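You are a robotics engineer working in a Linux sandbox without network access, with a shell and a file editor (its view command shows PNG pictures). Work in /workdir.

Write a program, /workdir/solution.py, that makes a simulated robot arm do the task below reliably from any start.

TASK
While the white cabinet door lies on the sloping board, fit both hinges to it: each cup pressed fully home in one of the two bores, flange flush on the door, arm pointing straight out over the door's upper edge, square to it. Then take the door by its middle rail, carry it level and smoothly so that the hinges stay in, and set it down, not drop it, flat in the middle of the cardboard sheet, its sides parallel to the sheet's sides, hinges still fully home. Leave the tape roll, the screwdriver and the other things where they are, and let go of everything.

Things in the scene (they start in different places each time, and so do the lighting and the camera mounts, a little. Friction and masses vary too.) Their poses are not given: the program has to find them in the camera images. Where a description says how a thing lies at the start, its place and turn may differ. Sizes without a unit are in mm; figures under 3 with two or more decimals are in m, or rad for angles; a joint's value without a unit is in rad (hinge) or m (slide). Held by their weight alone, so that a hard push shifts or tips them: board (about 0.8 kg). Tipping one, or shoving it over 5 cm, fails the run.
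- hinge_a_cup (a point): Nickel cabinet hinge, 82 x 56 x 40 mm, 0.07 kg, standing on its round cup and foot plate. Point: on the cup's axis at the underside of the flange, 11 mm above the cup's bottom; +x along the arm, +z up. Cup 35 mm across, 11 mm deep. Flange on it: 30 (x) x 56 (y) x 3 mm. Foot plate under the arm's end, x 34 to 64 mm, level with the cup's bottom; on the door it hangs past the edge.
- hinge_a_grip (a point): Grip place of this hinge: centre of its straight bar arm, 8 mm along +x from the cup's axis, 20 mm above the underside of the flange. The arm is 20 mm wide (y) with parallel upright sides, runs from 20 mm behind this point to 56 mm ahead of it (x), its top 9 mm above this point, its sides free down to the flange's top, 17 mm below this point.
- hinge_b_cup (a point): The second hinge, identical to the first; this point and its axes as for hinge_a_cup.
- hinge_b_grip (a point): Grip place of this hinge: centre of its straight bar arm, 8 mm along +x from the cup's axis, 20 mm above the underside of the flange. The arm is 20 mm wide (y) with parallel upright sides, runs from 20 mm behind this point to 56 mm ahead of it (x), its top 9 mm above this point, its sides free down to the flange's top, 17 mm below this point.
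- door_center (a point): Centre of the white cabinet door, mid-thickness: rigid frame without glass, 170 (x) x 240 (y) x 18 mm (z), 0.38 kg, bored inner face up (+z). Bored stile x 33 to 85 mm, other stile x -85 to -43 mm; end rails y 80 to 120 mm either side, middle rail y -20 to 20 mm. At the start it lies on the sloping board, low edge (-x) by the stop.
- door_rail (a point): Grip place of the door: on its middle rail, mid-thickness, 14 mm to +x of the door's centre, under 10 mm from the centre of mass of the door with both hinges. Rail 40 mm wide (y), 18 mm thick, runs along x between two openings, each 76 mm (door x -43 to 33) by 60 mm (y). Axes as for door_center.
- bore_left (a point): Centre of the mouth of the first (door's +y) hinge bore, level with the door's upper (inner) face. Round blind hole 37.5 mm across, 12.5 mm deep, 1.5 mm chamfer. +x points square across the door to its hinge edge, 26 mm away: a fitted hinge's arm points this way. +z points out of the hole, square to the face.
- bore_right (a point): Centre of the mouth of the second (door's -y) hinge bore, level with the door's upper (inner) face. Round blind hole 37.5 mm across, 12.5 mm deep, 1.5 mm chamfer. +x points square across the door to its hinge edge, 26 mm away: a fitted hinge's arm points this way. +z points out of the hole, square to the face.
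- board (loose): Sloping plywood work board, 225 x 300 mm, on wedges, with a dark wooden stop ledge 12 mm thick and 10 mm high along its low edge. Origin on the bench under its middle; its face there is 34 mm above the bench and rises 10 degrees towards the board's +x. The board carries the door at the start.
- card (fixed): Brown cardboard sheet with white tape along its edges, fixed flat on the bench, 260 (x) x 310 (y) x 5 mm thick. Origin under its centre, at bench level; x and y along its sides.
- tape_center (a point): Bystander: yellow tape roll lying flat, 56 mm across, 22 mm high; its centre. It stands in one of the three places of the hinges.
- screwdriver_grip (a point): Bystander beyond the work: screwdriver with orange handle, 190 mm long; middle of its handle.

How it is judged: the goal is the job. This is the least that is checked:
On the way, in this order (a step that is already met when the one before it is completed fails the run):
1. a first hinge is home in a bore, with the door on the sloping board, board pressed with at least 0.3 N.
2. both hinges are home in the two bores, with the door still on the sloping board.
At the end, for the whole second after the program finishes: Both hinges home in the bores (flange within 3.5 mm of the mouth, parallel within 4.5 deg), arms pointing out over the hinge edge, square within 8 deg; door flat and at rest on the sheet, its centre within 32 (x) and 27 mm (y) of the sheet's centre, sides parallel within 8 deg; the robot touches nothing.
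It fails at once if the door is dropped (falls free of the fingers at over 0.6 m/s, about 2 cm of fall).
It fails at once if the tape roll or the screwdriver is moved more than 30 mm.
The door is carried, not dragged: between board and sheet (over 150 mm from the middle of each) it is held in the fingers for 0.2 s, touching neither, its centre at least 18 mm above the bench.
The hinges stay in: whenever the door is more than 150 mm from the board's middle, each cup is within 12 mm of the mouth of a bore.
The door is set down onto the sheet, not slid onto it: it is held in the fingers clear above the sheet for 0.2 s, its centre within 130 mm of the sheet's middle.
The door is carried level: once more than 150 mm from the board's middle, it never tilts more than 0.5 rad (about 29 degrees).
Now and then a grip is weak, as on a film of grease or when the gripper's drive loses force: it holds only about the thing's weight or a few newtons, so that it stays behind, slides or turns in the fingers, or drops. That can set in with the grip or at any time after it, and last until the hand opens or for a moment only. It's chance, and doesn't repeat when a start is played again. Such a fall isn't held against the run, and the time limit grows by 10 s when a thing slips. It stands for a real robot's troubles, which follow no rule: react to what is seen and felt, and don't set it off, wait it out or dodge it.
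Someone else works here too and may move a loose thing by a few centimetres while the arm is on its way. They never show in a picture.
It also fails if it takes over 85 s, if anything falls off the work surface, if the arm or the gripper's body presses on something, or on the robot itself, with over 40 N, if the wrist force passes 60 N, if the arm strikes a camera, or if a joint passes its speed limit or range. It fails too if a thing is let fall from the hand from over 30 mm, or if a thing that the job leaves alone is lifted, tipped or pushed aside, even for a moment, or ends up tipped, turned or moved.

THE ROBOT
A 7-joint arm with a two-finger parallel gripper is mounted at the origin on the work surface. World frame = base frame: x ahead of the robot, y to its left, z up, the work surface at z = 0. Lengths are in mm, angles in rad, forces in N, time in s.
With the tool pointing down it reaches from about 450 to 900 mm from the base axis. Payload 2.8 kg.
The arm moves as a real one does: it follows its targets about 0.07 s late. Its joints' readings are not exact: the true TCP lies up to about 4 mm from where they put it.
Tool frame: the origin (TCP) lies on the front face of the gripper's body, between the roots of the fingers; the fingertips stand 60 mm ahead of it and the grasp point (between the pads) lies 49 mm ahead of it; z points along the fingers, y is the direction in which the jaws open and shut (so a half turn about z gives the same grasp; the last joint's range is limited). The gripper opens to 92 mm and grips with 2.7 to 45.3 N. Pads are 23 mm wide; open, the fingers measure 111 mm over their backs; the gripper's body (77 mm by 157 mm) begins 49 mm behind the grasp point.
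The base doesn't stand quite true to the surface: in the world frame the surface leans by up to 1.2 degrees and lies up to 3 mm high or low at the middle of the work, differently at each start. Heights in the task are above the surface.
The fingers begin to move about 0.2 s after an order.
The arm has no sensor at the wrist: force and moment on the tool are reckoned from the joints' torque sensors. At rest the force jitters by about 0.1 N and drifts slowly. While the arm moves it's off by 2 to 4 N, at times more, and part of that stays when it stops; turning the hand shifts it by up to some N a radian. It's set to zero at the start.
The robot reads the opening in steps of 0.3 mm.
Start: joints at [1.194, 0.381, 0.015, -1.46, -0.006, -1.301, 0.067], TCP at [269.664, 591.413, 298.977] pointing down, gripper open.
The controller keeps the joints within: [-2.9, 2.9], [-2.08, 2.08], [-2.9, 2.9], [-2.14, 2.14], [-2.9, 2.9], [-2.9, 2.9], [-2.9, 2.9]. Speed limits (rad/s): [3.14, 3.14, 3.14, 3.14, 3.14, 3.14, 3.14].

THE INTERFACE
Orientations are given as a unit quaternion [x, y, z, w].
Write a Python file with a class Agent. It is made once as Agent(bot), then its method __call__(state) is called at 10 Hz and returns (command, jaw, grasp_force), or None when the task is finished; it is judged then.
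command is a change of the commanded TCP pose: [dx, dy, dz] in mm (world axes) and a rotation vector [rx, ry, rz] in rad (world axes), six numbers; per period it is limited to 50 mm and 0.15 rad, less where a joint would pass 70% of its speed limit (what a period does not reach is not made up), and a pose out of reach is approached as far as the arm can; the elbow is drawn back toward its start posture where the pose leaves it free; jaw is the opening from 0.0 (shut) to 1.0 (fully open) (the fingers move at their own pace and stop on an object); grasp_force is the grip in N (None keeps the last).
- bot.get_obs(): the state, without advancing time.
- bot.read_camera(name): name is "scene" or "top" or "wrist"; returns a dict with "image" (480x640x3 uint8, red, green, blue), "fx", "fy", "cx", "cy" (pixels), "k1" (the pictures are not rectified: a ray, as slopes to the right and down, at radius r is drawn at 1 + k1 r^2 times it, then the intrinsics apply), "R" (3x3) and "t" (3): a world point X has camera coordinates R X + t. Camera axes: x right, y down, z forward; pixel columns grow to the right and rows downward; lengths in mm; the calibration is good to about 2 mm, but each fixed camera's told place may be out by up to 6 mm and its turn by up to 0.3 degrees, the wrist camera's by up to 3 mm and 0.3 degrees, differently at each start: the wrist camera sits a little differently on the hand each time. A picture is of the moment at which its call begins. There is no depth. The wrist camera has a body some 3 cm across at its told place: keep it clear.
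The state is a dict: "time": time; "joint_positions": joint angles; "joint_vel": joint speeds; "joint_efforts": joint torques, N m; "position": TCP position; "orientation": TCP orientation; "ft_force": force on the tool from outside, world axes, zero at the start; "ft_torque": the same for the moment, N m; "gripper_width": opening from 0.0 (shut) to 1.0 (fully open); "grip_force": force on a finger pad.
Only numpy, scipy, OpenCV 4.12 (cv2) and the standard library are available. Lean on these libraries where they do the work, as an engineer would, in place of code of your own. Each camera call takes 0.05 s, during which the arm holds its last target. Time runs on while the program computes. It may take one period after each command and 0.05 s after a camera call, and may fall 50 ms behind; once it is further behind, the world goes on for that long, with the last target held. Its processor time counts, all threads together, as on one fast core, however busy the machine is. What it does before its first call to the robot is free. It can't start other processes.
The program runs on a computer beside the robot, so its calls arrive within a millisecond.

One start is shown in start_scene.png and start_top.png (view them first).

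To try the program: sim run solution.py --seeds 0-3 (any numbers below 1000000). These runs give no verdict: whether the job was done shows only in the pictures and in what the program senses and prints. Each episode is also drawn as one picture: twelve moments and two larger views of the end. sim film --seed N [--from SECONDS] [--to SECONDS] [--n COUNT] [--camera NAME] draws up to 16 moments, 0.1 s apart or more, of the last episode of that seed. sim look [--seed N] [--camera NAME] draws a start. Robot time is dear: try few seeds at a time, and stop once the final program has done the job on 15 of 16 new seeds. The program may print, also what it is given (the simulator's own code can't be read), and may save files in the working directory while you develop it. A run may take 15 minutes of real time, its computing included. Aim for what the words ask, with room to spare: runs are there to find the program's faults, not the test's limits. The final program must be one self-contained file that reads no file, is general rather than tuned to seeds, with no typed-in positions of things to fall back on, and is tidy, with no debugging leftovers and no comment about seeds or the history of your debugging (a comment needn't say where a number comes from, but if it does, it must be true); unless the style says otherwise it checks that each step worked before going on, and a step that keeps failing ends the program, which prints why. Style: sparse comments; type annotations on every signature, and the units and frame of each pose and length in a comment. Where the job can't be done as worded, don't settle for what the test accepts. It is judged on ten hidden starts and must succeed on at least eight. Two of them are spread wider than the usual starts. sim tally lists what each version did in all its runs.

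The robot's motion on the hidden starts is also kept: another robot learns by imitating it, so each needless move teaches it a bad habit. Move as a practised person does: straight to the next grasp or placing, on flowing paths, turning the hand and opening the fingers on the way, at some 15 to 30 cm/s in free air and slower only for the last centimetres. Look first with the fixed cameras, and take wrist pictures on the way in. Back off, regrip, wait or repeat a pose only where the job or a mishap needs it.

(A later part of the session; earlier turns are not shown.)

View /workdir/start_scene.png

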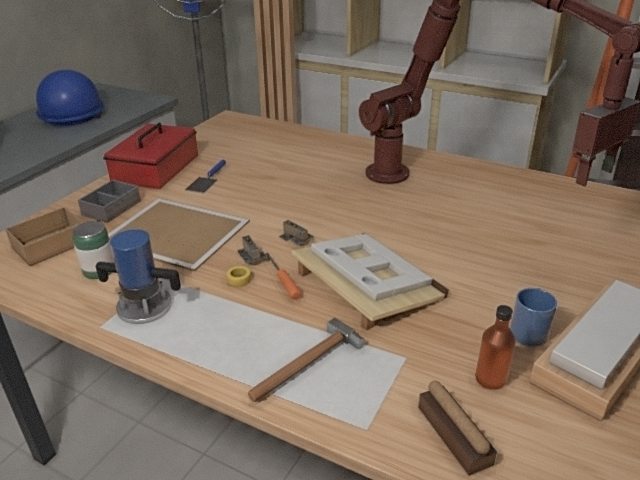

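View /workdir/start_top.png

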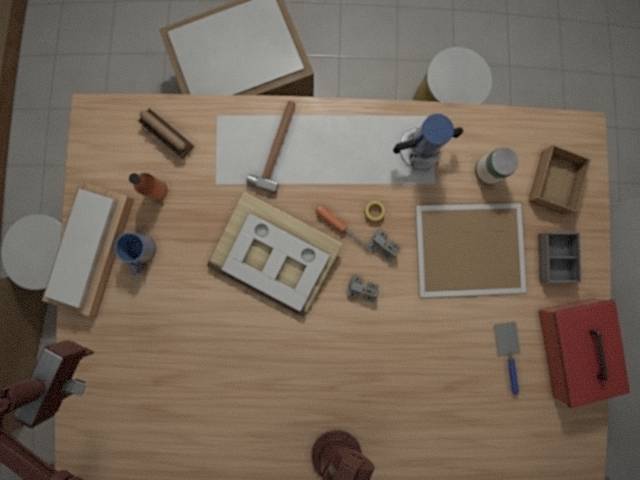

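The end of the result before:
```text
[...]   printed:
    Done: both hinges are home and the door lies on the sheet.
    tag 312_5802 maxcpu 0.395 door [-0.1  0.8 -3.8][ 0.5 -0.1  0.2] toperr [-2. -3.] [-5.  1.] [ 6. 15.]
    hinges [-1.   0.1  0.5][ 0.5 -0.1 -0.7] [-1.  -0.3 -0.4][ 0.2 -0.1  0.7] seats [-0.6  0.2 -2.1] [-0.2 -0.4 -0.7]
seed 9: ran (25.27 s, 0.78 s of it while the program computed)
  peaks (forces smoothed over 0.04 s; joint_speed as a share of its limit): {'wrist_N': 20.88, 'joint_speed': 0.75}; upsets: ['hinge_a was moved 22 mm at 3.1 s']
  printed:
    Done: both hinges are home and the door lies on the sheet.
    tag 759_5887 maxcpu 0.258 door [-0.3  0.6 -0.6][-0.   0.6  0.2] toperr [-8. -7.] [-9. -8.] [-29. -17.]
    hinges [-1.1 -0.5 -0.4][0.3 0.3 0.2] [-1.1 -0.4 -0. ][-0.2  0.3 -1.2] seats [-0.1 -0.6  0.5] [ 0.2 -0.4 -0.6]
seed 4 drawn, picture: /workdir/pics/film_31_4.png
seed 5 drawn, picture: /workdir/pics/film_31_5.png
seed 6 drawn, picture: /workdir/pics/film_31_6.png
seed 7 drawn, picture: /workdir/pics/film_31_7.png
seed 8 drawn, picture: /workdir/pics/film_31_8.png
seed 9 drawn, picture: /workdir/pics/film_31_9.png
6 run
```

```bash
cd /workdir; awk '$1>9 && $1<27' d/r_597_5798.txt | grep -v "door False"; python3 show.py 597_5798 log 11.5 17.2;  awk '$1>16.5 && $1<22' d/r_649_5704.txt; python3 show.py 649_5704 log 17 20
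```

View /workdir/pics/film_31_7.png

```text
 10.60  pic 18 hinge True [ 455.07 -159.      8.38] [  1.02  -0.52 128.2 ] 0.88 109
 10.80  pic 19 hinge True [ 455.16 -158.82    8.  ] [  1.06  -0.57 128.23] 0.84 117
 11.05  pic 20 hinge True [ 455.21 -158.16    8.14] [  0.87  -0.49 128.24] 0.91 242
 11.30  pic 21 hinge True [ 455.19 -157.82    8.39] [  0.85  -0.44 128.23] 0.9 249
 12.05 insert_hinge
 12.35  pic 22 heldH True [ -9.26  -0.24 -18.62] [-0.11  0.2   0.57] 0.83 187
 12.90  pic 23 heldH True [ -9.28  -0.16 -18.5 ] [-0.01  0.25  0.55] 0.81 187
 13.45  pic 24 heldH True [ -9.33  -0.11 -18.43] [0.   0.24 0.55] 0.87 187
 13.45  pic 24 door True [445.26 205.86  42.84] [  1.22 -10.23   2.71] 0.89 113
 14.00  pic 25 heldH True [ -9.64  -0.25 -18.86] [0.08 1.01 0.42] 0.72 184
 14.00  pic 25 door True [446.04 205.71  43.14] [ 0.96 -9.95  2.79] 0.66 233
 14.25  pic 26 heldH True [ -9.8   -0.29 -19.2 ] [0.09 1.18 0.37] 0.77 184
 14.25  pic 26 door True [446.82 206.01  42.56] [ 0.93 -9.95  2.95] 0.57 175
 14.50  pic 27 heldH True [ -9.9   -0.26 -19.46] [0.08 1.22 0.36] 0.79 190
 14.50  pic 27 door True [445.86 203.66  44.94] [  0.63 -10.09   5.18] 0.63 123
 14.75  pic 28 heldH True [ -9.95  -0.24 -19.66] [0.08 1.19 0.35] 0.82 190
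 14.75  pic 28 door True [445.33 204.37  44.  ] [  0.52 -10.09   4.67] 0.74 128
 15.10  pic 29 heldH True [-10.02  -0.23 -19.85] [0.1  1.22 0.34] 0.8 190
 15.10  pic 29 door True [445.45 204.3   43.74] [  0.52 -10.05   4.63] 0.74 114
 15.35  pic 30 heldH True [-10.03  -0.22 -20.02] [0.11 1.09 0.32] 0.82 190
 15.35  pic 30 door True [445.41 204.28  43.45] [  0.56 -10.04   4.61] 0.72 116
 15.60  pic 31 heldH True [-10.05  -0.21 -20.14] [0.1  1.08 0.31] 0.83 190
 15.60  pic 31 door True [445.12 204.55  43.57] [  0.52 -10.04   4.53] 0.8 128
 15.95  pic 32 heldH True [-10.09  -0.16 -20.22] [0.1  1.08 0.32] 0.87 190
 15.95  pic 32 door True [445.28 204.37  43.41] [  0.56 -10.     4.56] 0.77 116
 16.20  pic 33 heldH True [-10.11  -0.16 -20.32] [0.11 1.07 0.3 ] 0.8 191
 16.20  pic 33 door True [445.81 204.67  43.03] [ 0.54 -9.95  4.33] 0.77 121
 16.45  pic 34 heldH True [-10.1   -0.16 -20.39] [0.11 1.03 0.28] 0.85 191
 16.45  pic 34 door True [445.59 205.05  43.04] [ 0.49 -9.88  3.97] 0.81 128
 16.80  pic 35 heldH True [-10.14  -0.14 -20.43] [0.11 1.04 0.28] 0.91 191
 16.80  pic 35 door True [445.46 205.23  43.03] [ 0.48 -9.66  3.71] 0.89 114
 16.80 MISHAP in insert_hinge the cup does not go home
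 16.80 let_go
 16.80 put_back
 21.65 pick_hinge
 21.95  pic 36 hinge True [ 454.08 -159.47    8.55] [  0.84  -0.38 127.93] 0.9 244
 22.20  pic 37 hinge True [ 454.09 -159.46    8.67] [  0.82  -0.36 127.97] 0.87 250
 22.45  pic 38 hinge True [ 454.02 -159.44    8.55] [  0.76  -0.35 127.94] 0.9 239
 23.10 insert_hinge
 23.40  pic 39 heldH True [ -9.63  -0.07 -19.2 ] [0.05 0.14 0.21] 0.77 186
 23.95  pic 40 heldH True [ -9.67  -0.02 -19.13] [0.12 0.21 0.19] 0.87 186
 24.50  pic 41 heldH True [ -9.72   0.01 -19.04] [0.1  0.27 0.19] 0.86 186
 24.50  pic 41 door True [446.34 205.72  42.31] [ 1.01 -9.82  3.53] 0.89 106
 25.05  pic 42 heldH True [ -9.82   0.01 -18.99] [0.09 0.4  0.18] 0.87 186
 25.05  pic 42 door True [444.96 206.09  40.74] [  1.06 -10.41   3.35] 0.94 232
 25.30  pic 43 heldH True [ -9.87  -0.02 -18.92] [0.09 0.51 0.17] 0.87 186
 25.30  pic 43 door True [445.   205.96  41.43] [  1.08 -10.5    3.32] 0.83 168
 25.55  pic 44 heldH True [ -9.85  -0.04 -18.86] [0.09 0.56 0.17] 0.87 187
 25.55  pic 44 door True [445.3  205.67  42.07] [  1.08 -10.48   3.27] 0.76 120
 25.80  pic 45 heldH True [ -9.89  -0.04 -18.84] [0.06 0.56 0.19] 0.84 187
 25.80  pic 45 door True [445.49 205.57  42.44] [  1.11 -10.41   3.32] 0.88 129
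 26.75  pic 46 heldH True [ -9.93  -0.08 -18.89] [0.08 0.67 0.2 ] 0.84 187
 26.75  pic 46 door True [446.   206.03  42.68] [  1.17 -10.3    3.44] 0.92 102
11.55 [ 450.36 -152.25   47.49] [ -0.98   1.07 -12.2 ] 2.24 F [-2.47  1.01  0.7 ] w42.1 g0.0 q [-0.14 -2.06 -2.57] 0.000
11.65 [ 448.19 -151.37   38.86] [ 1.24  0.27 -7.79] 2.24 F [-2.27  2.1   1.14] w42.1 g0.0 q [-0.14 -2.07 -2.57] 0.001
11.75 [ 448.12 -151.47   33.15] [ 1.35  0.42 -4.7 ] 2.24 F [-2.04  1.31  1.33] w42.1 g0.0 q [-0.14 -2.07 -2.57] 0.000
11.85 [ 448.05 -151.66   29.4 ] [ 1.42  0.6  -0.95] 2.24 F [-2.76  1.62  0.08] w42.1 g0.0 q [-0.14 -2.07 -2.57] 0.000
11.95 [ 447.94 -151.83   27.76] [1.53 0.78 0.68] 2.24 F [-2.63  0.93 -0.07] w26.0 g0.0 q [-0.14 -2.08 -2.57] 0.000
12.05 [ 448.13 -151.98   27.71] [1.3  0.86 5.28] 2.24 F [-1.7   1.28 -0.04] w20.1 g21.9 q [-0.14 -2.08 -2.57] 0.000
12.15 [ 448.07 -151.94   28.07] [ 1.27  0.65 16.38] 2.24 F [-1.74  0.46 -1.28] w20.1 g21.9 q [-0.14 -2.08 -2.57] 0.002
12.25 [ 445.71 -150.91   33.93] [ 3.5  -0.65 28.71] 2.24 F [-1.23  1.01 -1.58] w20.1 g21.9 q [-0.14 -2.07 -2.57] 0.000
12.35 [ 445.92 -151.03   48.32] [ 3.4   0.53 31.4 ] 2.23 F [-2.99  1.14 -1.36] w20.1 g21.9 q [-0.15 -2.07 -2.56] 0.016
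12.50 [ 448.32 -151.94   67.89] [ 2.22  8.37 26.82] 2.18 F [-3.    1.48 -1.65] w20.1 g21.9 q [-0.15 -2.05 -2.55] 0.000
12.60 [ 448.04 -150.14   84.4 ] [ 4.7  18.72 21.41] 2.1 F [-1.65  0.17 -1.34] w20.1 g21.9 q [-0.16 -2.04 -2.51] 0.000
12.70 [ 450.4  -141.6    97.94] [ 5.05 24.88 15.12] 1.99 F [-1.87 -0.88 -0.3 ] w20.1 g21.9 q [-0.16 -2.04 -2.43] 0.001
12.80 [ 452.57 -128.25  107.48] [ 5.8  27.24 10.18] 1.86 F [-2.04 -0.87 -1.76] w20.1 g21.9 q [-0.17 -2.04 -2.32] 0.000
12.90 [ 456.73 -112.92  114.62] [ 4.64 28.03  5.83] 1.72 F [-3.05  0.37 -0.4 ] w20.1 g21.9 q [-0.18 -2.04 -2.17] 0.015
13.05 [460.42 -98.41 119.54] [ 3.99 29.81  2.44] 1.59 F [-1.33 -0.05 -1.17] w20.1 g21.9 q [-0.18 -2.04 -2.  ] 0.000
13.15 [463.07 -82.18 121.74] [ 4.4  29.92  0.86] 1.46 F [-1.53  0.54 -0.84] w20.1 g21.9 q [-0.19 -2.04 -1.83] 0.000
13.25 [466.89 -62.88 122.97] [ 3.64 26.99 -0.36] 1.32 F [-0.98 -0.29 -0.53] w20.1 g21.9 q [-0.19 -2.05 -1.67] 0.000
13.35 [469.81 -46.51 123.34] [ 3.77 26.97 -0.79] 1.19 F [-0.51  0.33  0.63] w20.1 g21.9 q [-0.19 -2.05 -1.5 ] 0.000
13.45 [472.86 -30.15 123.33] [ 3.99 26.97 -0.85] 1.06 F [-0.65 -0.21  0.58] w20.1 g21.9 q [-0.19 -2.05 -1.33] 0.017
13.60 [475.87 -16.13 123.25] [ 4.15 29.32 -0.84] 0.92 F [ 0.02 -1.39 -1.02] w20.1 g6.5 q [-0.2  -2.06 -1.15] 0.000
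13.70 [478.89  -0.89 123.37] [ 4.27 30.44 -1.02] 0.79 F [ 0.12 -1.86 -0.96] w19.8 g22.0 q [-0.2  -2.06 -0.98] 0.000
13.80 [482.29  19.13 123.79] [ 4.   26.78 -1.65] 0.66 F [ 1.   -1.88  0.04] w19.8 g22.0 q [-0.2  -2.06 -0.81] 0.000
13.90 [484.59  35.19 123.66] [ 4.89 27.07 -2.06] 0.52 F [-0.83 -1.4  -1.08] w19.8 g22.0 q [-0.2  -2.06 -0.64] 0.001
14.00 [486.54  51.35 122.55] [ 6.69 27.36 -1.49] 0.39 F [-0.49 -2.16 -0.35] w19.8 g22.0 q [-0.2  -2.06 -0.47] 0.058
14.15 [490.18  65.46 121.87] [ 6.65 29.57 -2.23] 0.26 F [-0.15 -4.57  0.03] w19.8 g22.0 q [-0.21 -2.05 -0.29] 0.000
14.25 [493.8   80.1  121.09] [ 7.2  31.36 -4.07] 0.16 F [-0.53 -3.98  0.29] w19.8 g22.0 q [-0.22 -2.05 -0.12] 0.063
14.40 [498.07  97.74 119.15] [ 6.85 28.99 -6.6 ] 0.09 F [ 0.25 -3.83  0.63] w19.8 g22.0 q [-0.22 -2.04  0.05] 0.000
14.50 [502.1  114.66 115.82] [ 6.7  22.09 -7.4 ] 0.08 F [-0.7  -2.74 -0.18] w19.8 g22.0 q [-0.22 -2.04  0.17] 0.061
14.65 [506.14 129.24 111.29] [ 4.81 10.23 -9.32] 0.08 F [-1.35 -3.26 -0.08] w19.8 g22.0 q [-0.22 -2.03  0.25] 0.000
14.75 [509.23 137.57 106.44] [  2.2    2.16 -10.05] 0.08 F [-1.46 -0.92 -0.23] w19.8 g22.0 q [-0.22 -2.02  0.28] 0.015
14.90 [511.9  140.19 100.14] [ 0.01 -0.32 -7.52] 0.08 F [-0.47 -3.14 -0.13] w19.8 g22.0 q [-0.22 -2.02  0.28] 0.000
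15.00 [513.68 140.82  96.15] [-1.4  -0.88 -6.12] 0.08 F [-1.4  -2.78 -0.07] w19.8 g22.0 q [-0.22 -2.02  0.29] 0.000
15.10 [514.51 141.03  95.64] [-3.11 -1.12 -1.16] 0.08 F [-11.8   -4.03  26.44] w19.8 g22.0 q [-0.22 -2.02  0.28] 0.013
15.25 [515.54 141.29  96.05] [-6.07 -1.48  8.06] 0.08 F [-4.66 -4.5  12.5 ] w19.8 g22.0 q [-0.22 -2.02  0.29] 0.000
15.35 [512.   140.    97.37] [-3.48 -0.24 11.47] 0.08 F [-1.87 -3.97 -1.1 ] w19.8 g22.0 q [-0.22 -2.02  0.3 ] 0.041
15.50 [507.88 141.98 103.46] [ 1.93 -2.24 -1.38] 0.07 F [-0.74 -1.63 -0.9 ] w19.8 g22.0 q [-0.22 -2.03  0.3 ] 0.000
15.60 [507.63 141.44 104.66] [ 3.08 -1.55 -8.11] 0.07 F [-1.71 -3.05  0.4 ] w19.8 g22.0 q [-0.22 -2.03  0.3 ] 0.021
15.75 [509.4  141.1   99.88] [ 1.99 -1.14 -7.12] 0.07 F [-1.07 -2.09  0.22] w19.8 g22.0 q [-0.22 -2.03  0.3 ] 0.000
15.85 [510.15 139.96  94.96] [ 1.74  0.04 -4.82] 0.07 F [-2.45 -0.98  3.19] w19.8 g22.0 q [-0.22 -2.03  0.3 ] 0.000
15.95 [510.64 139.87  93.97] [0.37 0.1  0.61] 0.07 F [-13.14  -1.79  25.96] w19.8 g22.0 q [-0.22 -2.03  0.29] 0.014
16.10 [510.73 139.62  92.33] [-1.64  0.26 12.02] 0.07 F [-2.56 -1.51 -0.84] w19.8 g22.0 q [-0.22 -2.03  0.29] 0.000
16.20 [508.24 138.32  95.35] [ 0.01  1.47 13.54] 0.07 F [-0.37 -2.72 -2.32] w19.8 g22.0 q [-0.22 -2.03  0.3 ] 0.013
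16.35 [506.65 139.08 103.44] [ 3.32  0.63 -1.42] 0.07 F [-0.83 -3.67 -1.04] w19.8 g22.0 q [-0.22 -2.03  0.3 ] 0.000
16.45 [508.32 139.72 105.88] [ 2.45  0.01 -9.62] 0.07 F [-0.57 -2.61 -0.18] w19.8 g22.0 q [-0.22 -2.02  0.3 ] 0.017
16.60 [510.42 140.03 101.03] [ 0.98 -0.28 -8.67] 0.07 F [-2.18 -2.36  0.18] w19.8 g22.0 q [-0.22 -2.02  0.3 ] 0.000
16.70 [511.99 139.84  96.5 ] [-0.11 -0.07 -6.83] 0.06 F [-0.55 -2.59 -0.97] w19.8 g22.0 q [-0.22 -2.02  0.3 ] 0.000
16.80 [512.79 139.82  94.53] [-1.59 -0.07 -1.36] 0.06 F [-9.4  -3.66 20.1 ] w19.8 g22.0 q [-0.22 -2.02  0.3 ] 0.010
16.95 [512.9  139.87  94.56] [-3.3  -0.19  6.9 ] 0.06 F [-8.04 -4.36 15.22] w19.8 g22.0 q [-0.22 -2.02  0.3 ] 0.000
17.05 [511.62 139.56  96.24] [-4.09 -1.94 13.95] 0.08 F [-0.59 -2.75 -1.55] w19.8 g22.0 q [-0.22 -2.02  0.31] 0.001
17.15 [508.62 139.02 102.52] [ -4.11 -10.41  14.3 ] 0.12 F [-0.72 -3.25 -0.37] w19.8 g22.0 q [-0.22 -2.02  0.31] 0.000
 17.23 place_door
 17.52  pic 31 heldD False [-18.12   0.27  -5.16] [-0.01 -0.04 -0.08] 0.0 0
 17.52 MISHAP in place_door the door slips in the fingers
 17.52 let_go
 17.52 put_back
 19.24 pick_door
 19.44  pic 32 door True [539.19 336.39  42.41] [  4.43 -10.39  19.13] 0.98 244
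 19.44  pic 32 hinge True [568.39 420.26  62.84] [  4.44 -10.31  18.88] 0.83 207
 19.44  pic 32 hinge True [614.55 287.7   61.17] [  4.18 -10.24  18.77] 0.81 215
 19.69  pic 33 door True [539.13 336.34  42.33] [  4.43 -10.45  19.12] 0.98 271
 19.69  pic 33 hinge True [568.3  420.25  62.74] [  4.46 -10.28  18.87] 0.85 211
 19.69  pic 33 hinge True [614.46 287.69  61.15] [  4.13 -10.26  18.71] 0.83 219
 19.94  pic 34 door True [539.15 336.38  42.37] [  4.42 -10.45  19.1 ] 0.96 245
 19.94  pic 34 hinge True [568.33 420.22  62.82] [  4.44 -10.17  18.95] 0.82 209
 19.94  pic 34 hinge True [614.49 287.72  61.21] [  4.11 -10.22  18.71] 0.81 215
 20.19  pic 35 door True [539.22 336.38  42.4 ] [  4.45 -10.42  19.09] 0.97 189
 20.84 place_door
 21.14  pic 36 heldD True [-17.48   0.33  -4.89] [-0.17 -0.08 -0.13] 0.8 434
17.02 [554.37 341.4   50.93] [ 0.09  0.28 -0.37] 0.33 F [ 0.96 -1.83  0.85] w64.1 g0.0 q [-0.09 -1.78  0.3 ] 0.000
17.12 [554.66 341.35  50.81] [-0.2   0.34 -0.26] 0.33 F [ 0.83 -1.86  1.22] w48.0 g0.0 q [-0.09 -1.78  0.3 ] 0.000
17.23 [554.64 341.49  50.73] [-0.72 -0.03  2.85] 0.33 F [ 0.69 -0.8   2.13] w40.0 g45.0 q [-0.09 -1.78  0.3 ] 0.001
17.32 [554.47 341.47  50.73] [-1.78 -0.53  9.64] 0.33 F [ 2.57  0.24 -1.36] w40.0 g45.0 q [-0.08 -1.78  0.3 ] 0.000
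17.43 [552.61 339.96  52.45] [-1.67  0.23 17.71] 0.33 F [ 2.73  0.11 -5.53] w40.0 g45.0 q [-0.08 -1.78  0.31] 0.001
17.52 [550.84 338.34  60.35] [0.54 2.04 7.36] 0.33 F [ 2.3  -1.6  -5.64] w40.0 g45.0 q [-0.08 -1.78  0.3 ] 0.134
17.74 [549.73 338.85  68.34] [ 2.09  1.72 -3.09] 0.33 F [ 0.97 -1.46 -6.06] w40.0 g45.0 q [-0.08 -1.78  0.3 ] 0.000
17.84 [550.9  339.5   67.99] [ 1.36  1.26 -5.19] 0.33 F [ 1.48 -0.99 -6.58] w40.0 g45.0 q [-0.08 -1.78  0.3 ] 0.000
17.94 [551.09 340.55  65.54] [ 1.61  0.4  -5.2 ] 0.33 F [ 2.03 -0.92 -4.96] w40.0 g45.0 q [-0.08 -1.78  0.3 ] 0.000
18.04 [551.55 341.02  62.72] [ 1.59  0.11 -4.82] 0.33 F [ 1.55 -2.01 -4.81] w40.0 g45.0 q [-0.08 -1.78  0.31] 0.001
18.14 [552.2  341.19  59.93] [ 1.38  0.13 -4.49] 0.33 F [ 1.17 -1.8  -4.2 ] w40.0 g45.0 q [-0.08 -1.78  0.31] 0.000
18.24 [552.96 341.19  57.31] [ 1.07  0.31 -4.33] 0.33 F [ 1.36 -1.41 -4.11] w40.0 g45.0 q [-0.08 -1.78  0.31] 0.000
18.34 [553.77 341.4   54.9 ] [ 0.7   0.29 -4.36] 0.33 F [ 1.61 -0.46 -3.91] w40.0 g45.0 q [-0.08 -1.78  0.31] 0.000
18.44 [554.37 341.58  52.45] [ 0.1   0.11 -1.91] 0.33 F [ 1.78 -0.83 -4.67] w40.0 g45.0 q [-0.08 -1.78  0.31] 0.000
18.54 [554.77 341.71  51.22] [-0.3  -0.02 -0.68] 0.33 F [ 0.95 -1.73 -2.37] w40.0 g45.0 q [-0.08 -1.78  0.31] 0.001
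18.64 [555.02 341.85  51.26] [-0.55 -0.16 -0.73] 0.33 F [ 1.05 -1.12 -2.23] w40.0 g45.0 q [-0.07 -1.78  0.3 ] 0.000
18.74 [556.55 342.37  52.34] [-2.68 -0.93  1.48] 0.33 F [ 1.98 -0.87  0.63] w55.5 g0.0 q [-0.07 -1.78  0.31] 0.000
18.84 [556.13 342.2   52.55] [-3.8  -1.42  9.86] 0.33 F [ 1.69 -1.03  0.28] w63.0 g0.0 q [-0.07 -1.78  0.31] 0.000
18.94 [554.89 341.41  57.16] [-4.47 -1.44 15.87] 0.33 F [ 2.28 -1.3   0.38] w63.8 g0.0 q [-0.07 -1.78  0.31] 0.000
19.04 [553.12 340.42  66.64] [-4.25 -1.09 14.99] 0.33 F [ 1.5  -1.61 -0.09] w64.1 g0.0 q [-0.07 -1.78  0.31] 0.001
19.14 [550.73 339.89  76.66] [-2.44 -0.81  8.24] 0.33 F [ 1.18 -0.88  0.29] w64.1 g0.0 q [-0.07 -1.78  0.31] 0.000
19.24 [549.02 339.56  83.3 ] [-1.54 -0.82  6.06] 0.33 F [ 1.93 -0.09 -0.02] w64.1 g0.0 q [-0.07 -1.78  0.31] 0.000
19.34 [547.8  338.99  86.74] [-2.34 -1.11 13.87] 0.33 F [ 2.7  -1.04 -0.92] w64.1 g0.0 q [-0.07 -1.78  0.31] 0.001
19.44 [546.08 337.93  93.1 ] [-2.67 -0.91 18.92] 0.33 F [ 2.07 -1.9  -0.45] w64.1 g0.0 q [-0.07 -1.78  0.31] 0.017
19.59 [544.42 337.28 105.33] [-1.27 -0.41  8.89] 0.33 F [ 1.79 -0.86 -0.75] w64.1 g0.0 q [-0.08 -1.77  0.31] 0.000
19.69 [544.15 337.42 113.79] [ 0.78  0.16 -8.67] 0.33 F [ 1.78 -1.08  0.51] w64.1 g0.0 q [-0.08 -1.77  0.31] 0.018
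19.84 [545.36 338.18 113.61] [  2.56   0.6  -24.28] 0.33 F [ 0.98 -1.61  1.48] w64.1 g0.0 q [-0.08 -1.77  0.31] 0.000
19.94 [548.38 339.48 103.24] [  2.16   0.41 -28.1 ] 0.33 F [ 2.39 -1.5   2.01] w64.1 g0.0 q [-0.08 -1.77  0.31] 0.017
```

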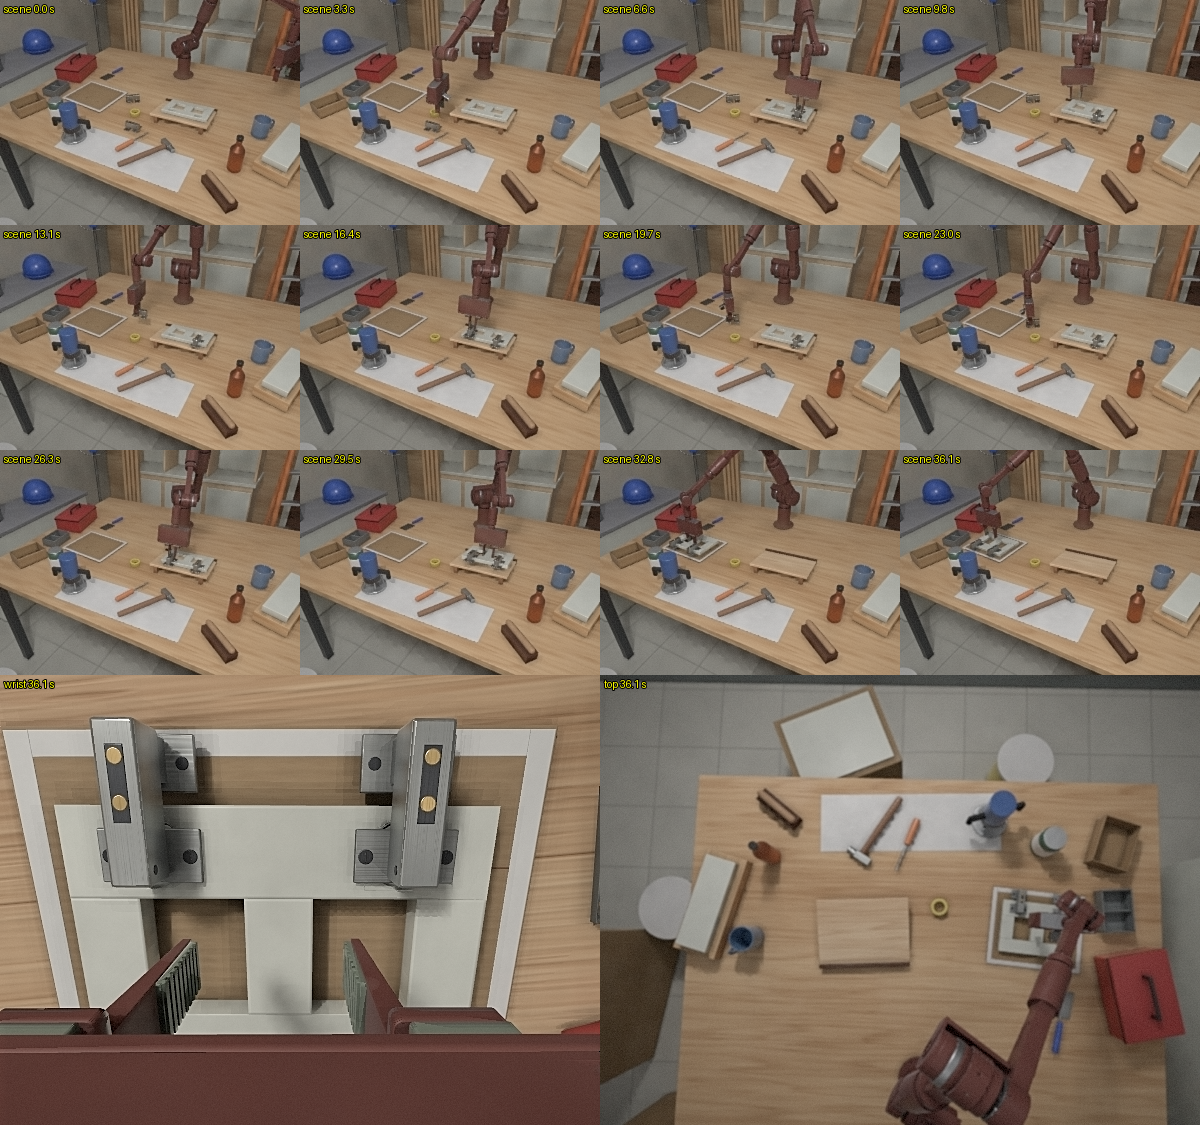

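```bash
cd /workdir; python3 show.py 597_5798 25 26 27 28 29 35; cp v.png v2.png; python3 show.py 649_5704 31 36
cat > e.py <<'E'
from dv import *
import sys
for f in sorted(glob.glob('d/r_*.pkl')):
    d=pickle.load(open(f,'rb'));L=d['log'][:-1];print(f)
    cum=L[0][0]['position'].copy();prev=None;last=-9
    for k,(st,r,tg,cpu) in enumerate(L):
        if k>3 and st['time']-last>1.5 and np.linalg.norm(L[k-1][1][0][:3])+np.linalg.norm(L[k-2][1][0][:3])<1.6:
            T=tool(st);last=st['time'];print('  ',round(st['time'],1),'meas-cmdsum',st['position']-cum,'meas-target',T[:3,3]+49*T[:3,2]-L[k-1][2][:3],st['joint_positions'][[2,3,6]])
        cum+=r[0][:3]
E
python3 e.py
```

View /workdir/v2.png

View /workdir/v.png

```text
d/r_312_5802.pkl
   4.7 meas-cmdsum [ 2.7  -2.    1.01] meas-target [ 0.49 -2.56 -0.4 ] [-0.37 -1.82  2.23]
   8.3 meas-cmdsum [ 2.42 -2.03  2.14] meas-target [-0.19 -0.07  0.05] [ 0.06 -1.85  0.93]
   13.1 meas-cmdsum [ 2.33 -1.75  1.98] meas-target [-0.77  0.9  -0.81] [ 0.21 -1.51 -2.49]
   17.0 meas-cmdsum [ 2.58 -2.27  2.07] meas-target [-0.32 -0.56 -0.59] [-0.31 -1.97  0.54]
   19.9 meas-cmdsum [ 2.67 -2.28  2.09] meas-target [-1.17  1.03  0.18] [-0.27 -2.01  0.77]
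   24.2 meas-cmdsum [ 2.05 -2.71  1.83] meas-target [-0.94 -0.09 -0.66] [-0.23 -1.78 -0.58]
d/r_426_5864.pkl
   4.3 meas-cmdsum [ 2.19 -1.07  1.73] meas-target [ 0.33 -0.91 -0.42] [-0.27 -1.87 -1.94]
   7.7 meas-cmdsum [ 2.41 -1.44  1.33] meas-target [ 0.34 -0.02 -0.96] [-0.34 -1.82  0.79]
   11.2 meas-cmdsum [3.06 0.35 2.03] meas-target [ 0.19  2.42 -0.31] [ 0.01 -1.68 -1.66]
   14.4 meas-cmdsum [ 2.2  -1.36  2.1 ] meas-target [-0.34  0.24 -0.66] [-0.26 -2.03  0.63]
   16.8 meas-cmdsum [ 2.32 -1.31  2.05] meas-target [-0.8   0.2  -0.01] [-0.23 -2.07  0.86]
   21.8 meas-cmdsum [ 2.45 -1.49  3.66] meas-target [-0.86 -0.31  1.04] [-0.04 -1.48 -0.66]
d/r_570_5839.pkl
   5.3 meas-cmdsum [ 2.19 -0.98 -0.4 ] meas-target [-0.22 -0.17 -0.84] [-0.53 -1.75  2.7 ]
   9.7 meas-cmdsum [ 1.67 -1.12 -0.31] meas-target [-0.95  0.18 -0.93] [ 0.08 -1.88  0.77]
   13.2 meas-cmdsum [ 2.32 -1.12  0.21] meas-target [-0.88 -1.25 -0.56] [ 0.1  -1.7  -1.78]
   16.4 meas-cmdsum [ 2.29 -1.19  0.11] meas-target [-0.44  0.23 -0.6 ] [-0.15 -1.96  0.38]
   19.0 meas-cmdsum [ 2.31 -0.78  0.22] meas-target [-0.78  0.18  0.07] [-0.13 -2.04  0.6 ]
   24.8 meas-cmdsum [ 1.56 -1.09 -1.73] meas-target [-1.33 -0.76 -2.87] [-0.07 -1.41 -0.31]
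   28.0 meas-cmdsum [ 2.53 -1.19  0.26] meas-target [-0.55 -0.32  0.36] [ 0.07 -1.32 -0.41]
   29.9 meas-cmdsum [ 1.5  -0.9  -0.37] meas-target [-0.71  1.02 -0.9 ] [ 0.03 -1.31 -0.18]
   32.7 meas-cmdsum [ 3.02 -0.82  0.27] meas-target [-0.04  0.51 -0.13] [ 0.1  -1.18 -0.58]
   34.6 meas-cmdsum [ 2.45 -0.92  0.52] meas-target [ 0.23  1.03 -0.27] [ 0.06 -1.16 -0.34]
d/r_597_5798.pkl
   4.3 meas-cmdsum [ 0.4  -1.27  0.32] meas-target [-0.32 -1.19 -1.56] [-0.28 -1.53  1.47]
   8.2 meas-cmdsum [ 0.59 -1.07  2.35] meas-target [0.49 0.27 0.71] [-0.01 -1.96  0.68]
   12.1 meas-cmdsum [ 0.56 -1.08  2.25] meas-target [-1.33 -0.92 -0.74] [-0.14 -2.08 -2.57]
   21.1 meas-cmdsum [ 0.65 -1.3   2.8 ] meas-target [-0.19 -0.05 -0.32] [-0.17 -2.07 -2.58]
   23.1 meas-cmdsum [ 0.44 -1.24  2.18] meas-target [-0.67  0.17 -0.26] [-0.18 -2.07 -2.58]
   26.6 meas-cmdsum [ 0.82 -0.78  2.89] meas-target [0.66 1.01 0.7 ] [-0.28 -2.02  0.27]
   28.9 meas-cmdsum [ 0.5  -1.16  2.23] meas-target [-0.86  0.15  0.05] [-0.26 -2.09  0.46]
   33.3 meas-cmdsum [ 0.36 -1.33  1.6 ] meas-target [-1.16  0.34 -0.76] [-0.21 -1.65 -0.63]
d/r_649_5704.pkl
   4.0 meas-cmdsum [ 2.24 -1.96  2.06] meas-target [ 0.04 -0.17  0.43] [-0.4  -2.    0.43]
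   7.0 meas-cmdsum [ 2.53 -1.8   2.87] meas-target [ 0.59 -0.52  0.99] [-0.09 -1.59  0.4 ]
   11.0 meas-cmdsum [ 2.08 -1.84  2.04] meas-target [-0.49  0.14 -0.37] [-0.   -1.96 -2.73]
   14.7 meas-cmdsum [ 2.42 -1.65  2.82] meas-target [0.36 1.04 0.62] [-0.13 -1.66  0.13]
   17.1 meas-cmdsum [ 2.17 -2.03  2.08] meas-target [ 0.2  -0.34  0.26] [-0.09 -1.78  0.3 ]
   18.6 meas-cmdsum [ 2.29 -1.82  2.28] meas-target [0.55 0.16 0.73] [-0.07 -1.78  0.3 ]
   20.7 meas-cmdsum [ 2.2  -2.06  2.09] meas-target [-0.37 -0.48 -0.07] [-0.07 -1.78  0.31]
   25.8 meas-cmdsum [ 2.39 -2.41  3.48] meas-target [-0.06  0.09  1.5 ] [-0.28 -1.89 -1.04]
d/r_661_5871.pkl
   4.1 meas-cmdsum [ 3.18 -1.47 -1.07] meas-target [ 0.58 -1.63 -1.06] [-0.32 -1.78  1.13]
   7.0 meas-cmdsum [ 2.18 -2.07 -0.05] meas-target [-0.7  -0.93 -0.36] [ 0.   -2.02  0.59]
   10.8 meas-cmdsum [ 2.89 -2.39  0.26] meas-target [-0.81 -1.58 -0.5 ] [-0.05 -1.95 -2.54]
   14.3 meas-cmdsum [ 2.89 -1.48  0.67] meas-target [-0.24 -0.25 -0.29] [-0.22 -2.05  0.18]
   16.6 meas-cmdsum [ 2.7  -1.2   0.24] meas-target [-0.6   0.1   0.62] [-0.19 -2.1   0.34]
   21.0 meas-cmdsum [ 2.93 -1.52  0.18] meas-target [-0.75  1.19 -0.12] [-0.15 -1.45 -0.57]
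d/r_759_5887.pkl
   4.1 meas-cmdsum [ 2.53 -0.89  2.  ] meas-target [-0.31 -1.8   0.48] [-0.41 -2.06 -1.07]
   7.8 meas-cmdsum [ 2.7  -0.78  2.58] meas-target [-0.08 -0.55  0.21] [-0.33 -1.88  0.59]
   11.4 meas-cmdsum [ 2.59 -0.97  1.99] meas-target [-0.83  0.07 -0.44] [-0.39 -2.08 -1.87]
   15.2 meas-cmdsum [ 2.87 -0.64  2.63] meas-target [ 0.4  -0.04  0.87] [-0.4  -2.02  0.34]
   18.1 meas-cmdsum [ 2.48 -0.95  1.92] meas-target [-1.03  0.61 -0.5 ] [-0.36 -2.07  0.52]
   22.5 meas-cmdsum [ 2.24 -0.9   1.43] meas-target [-0.88  0.95 -0.61] [-0.17 -1.48 -0.35]
```

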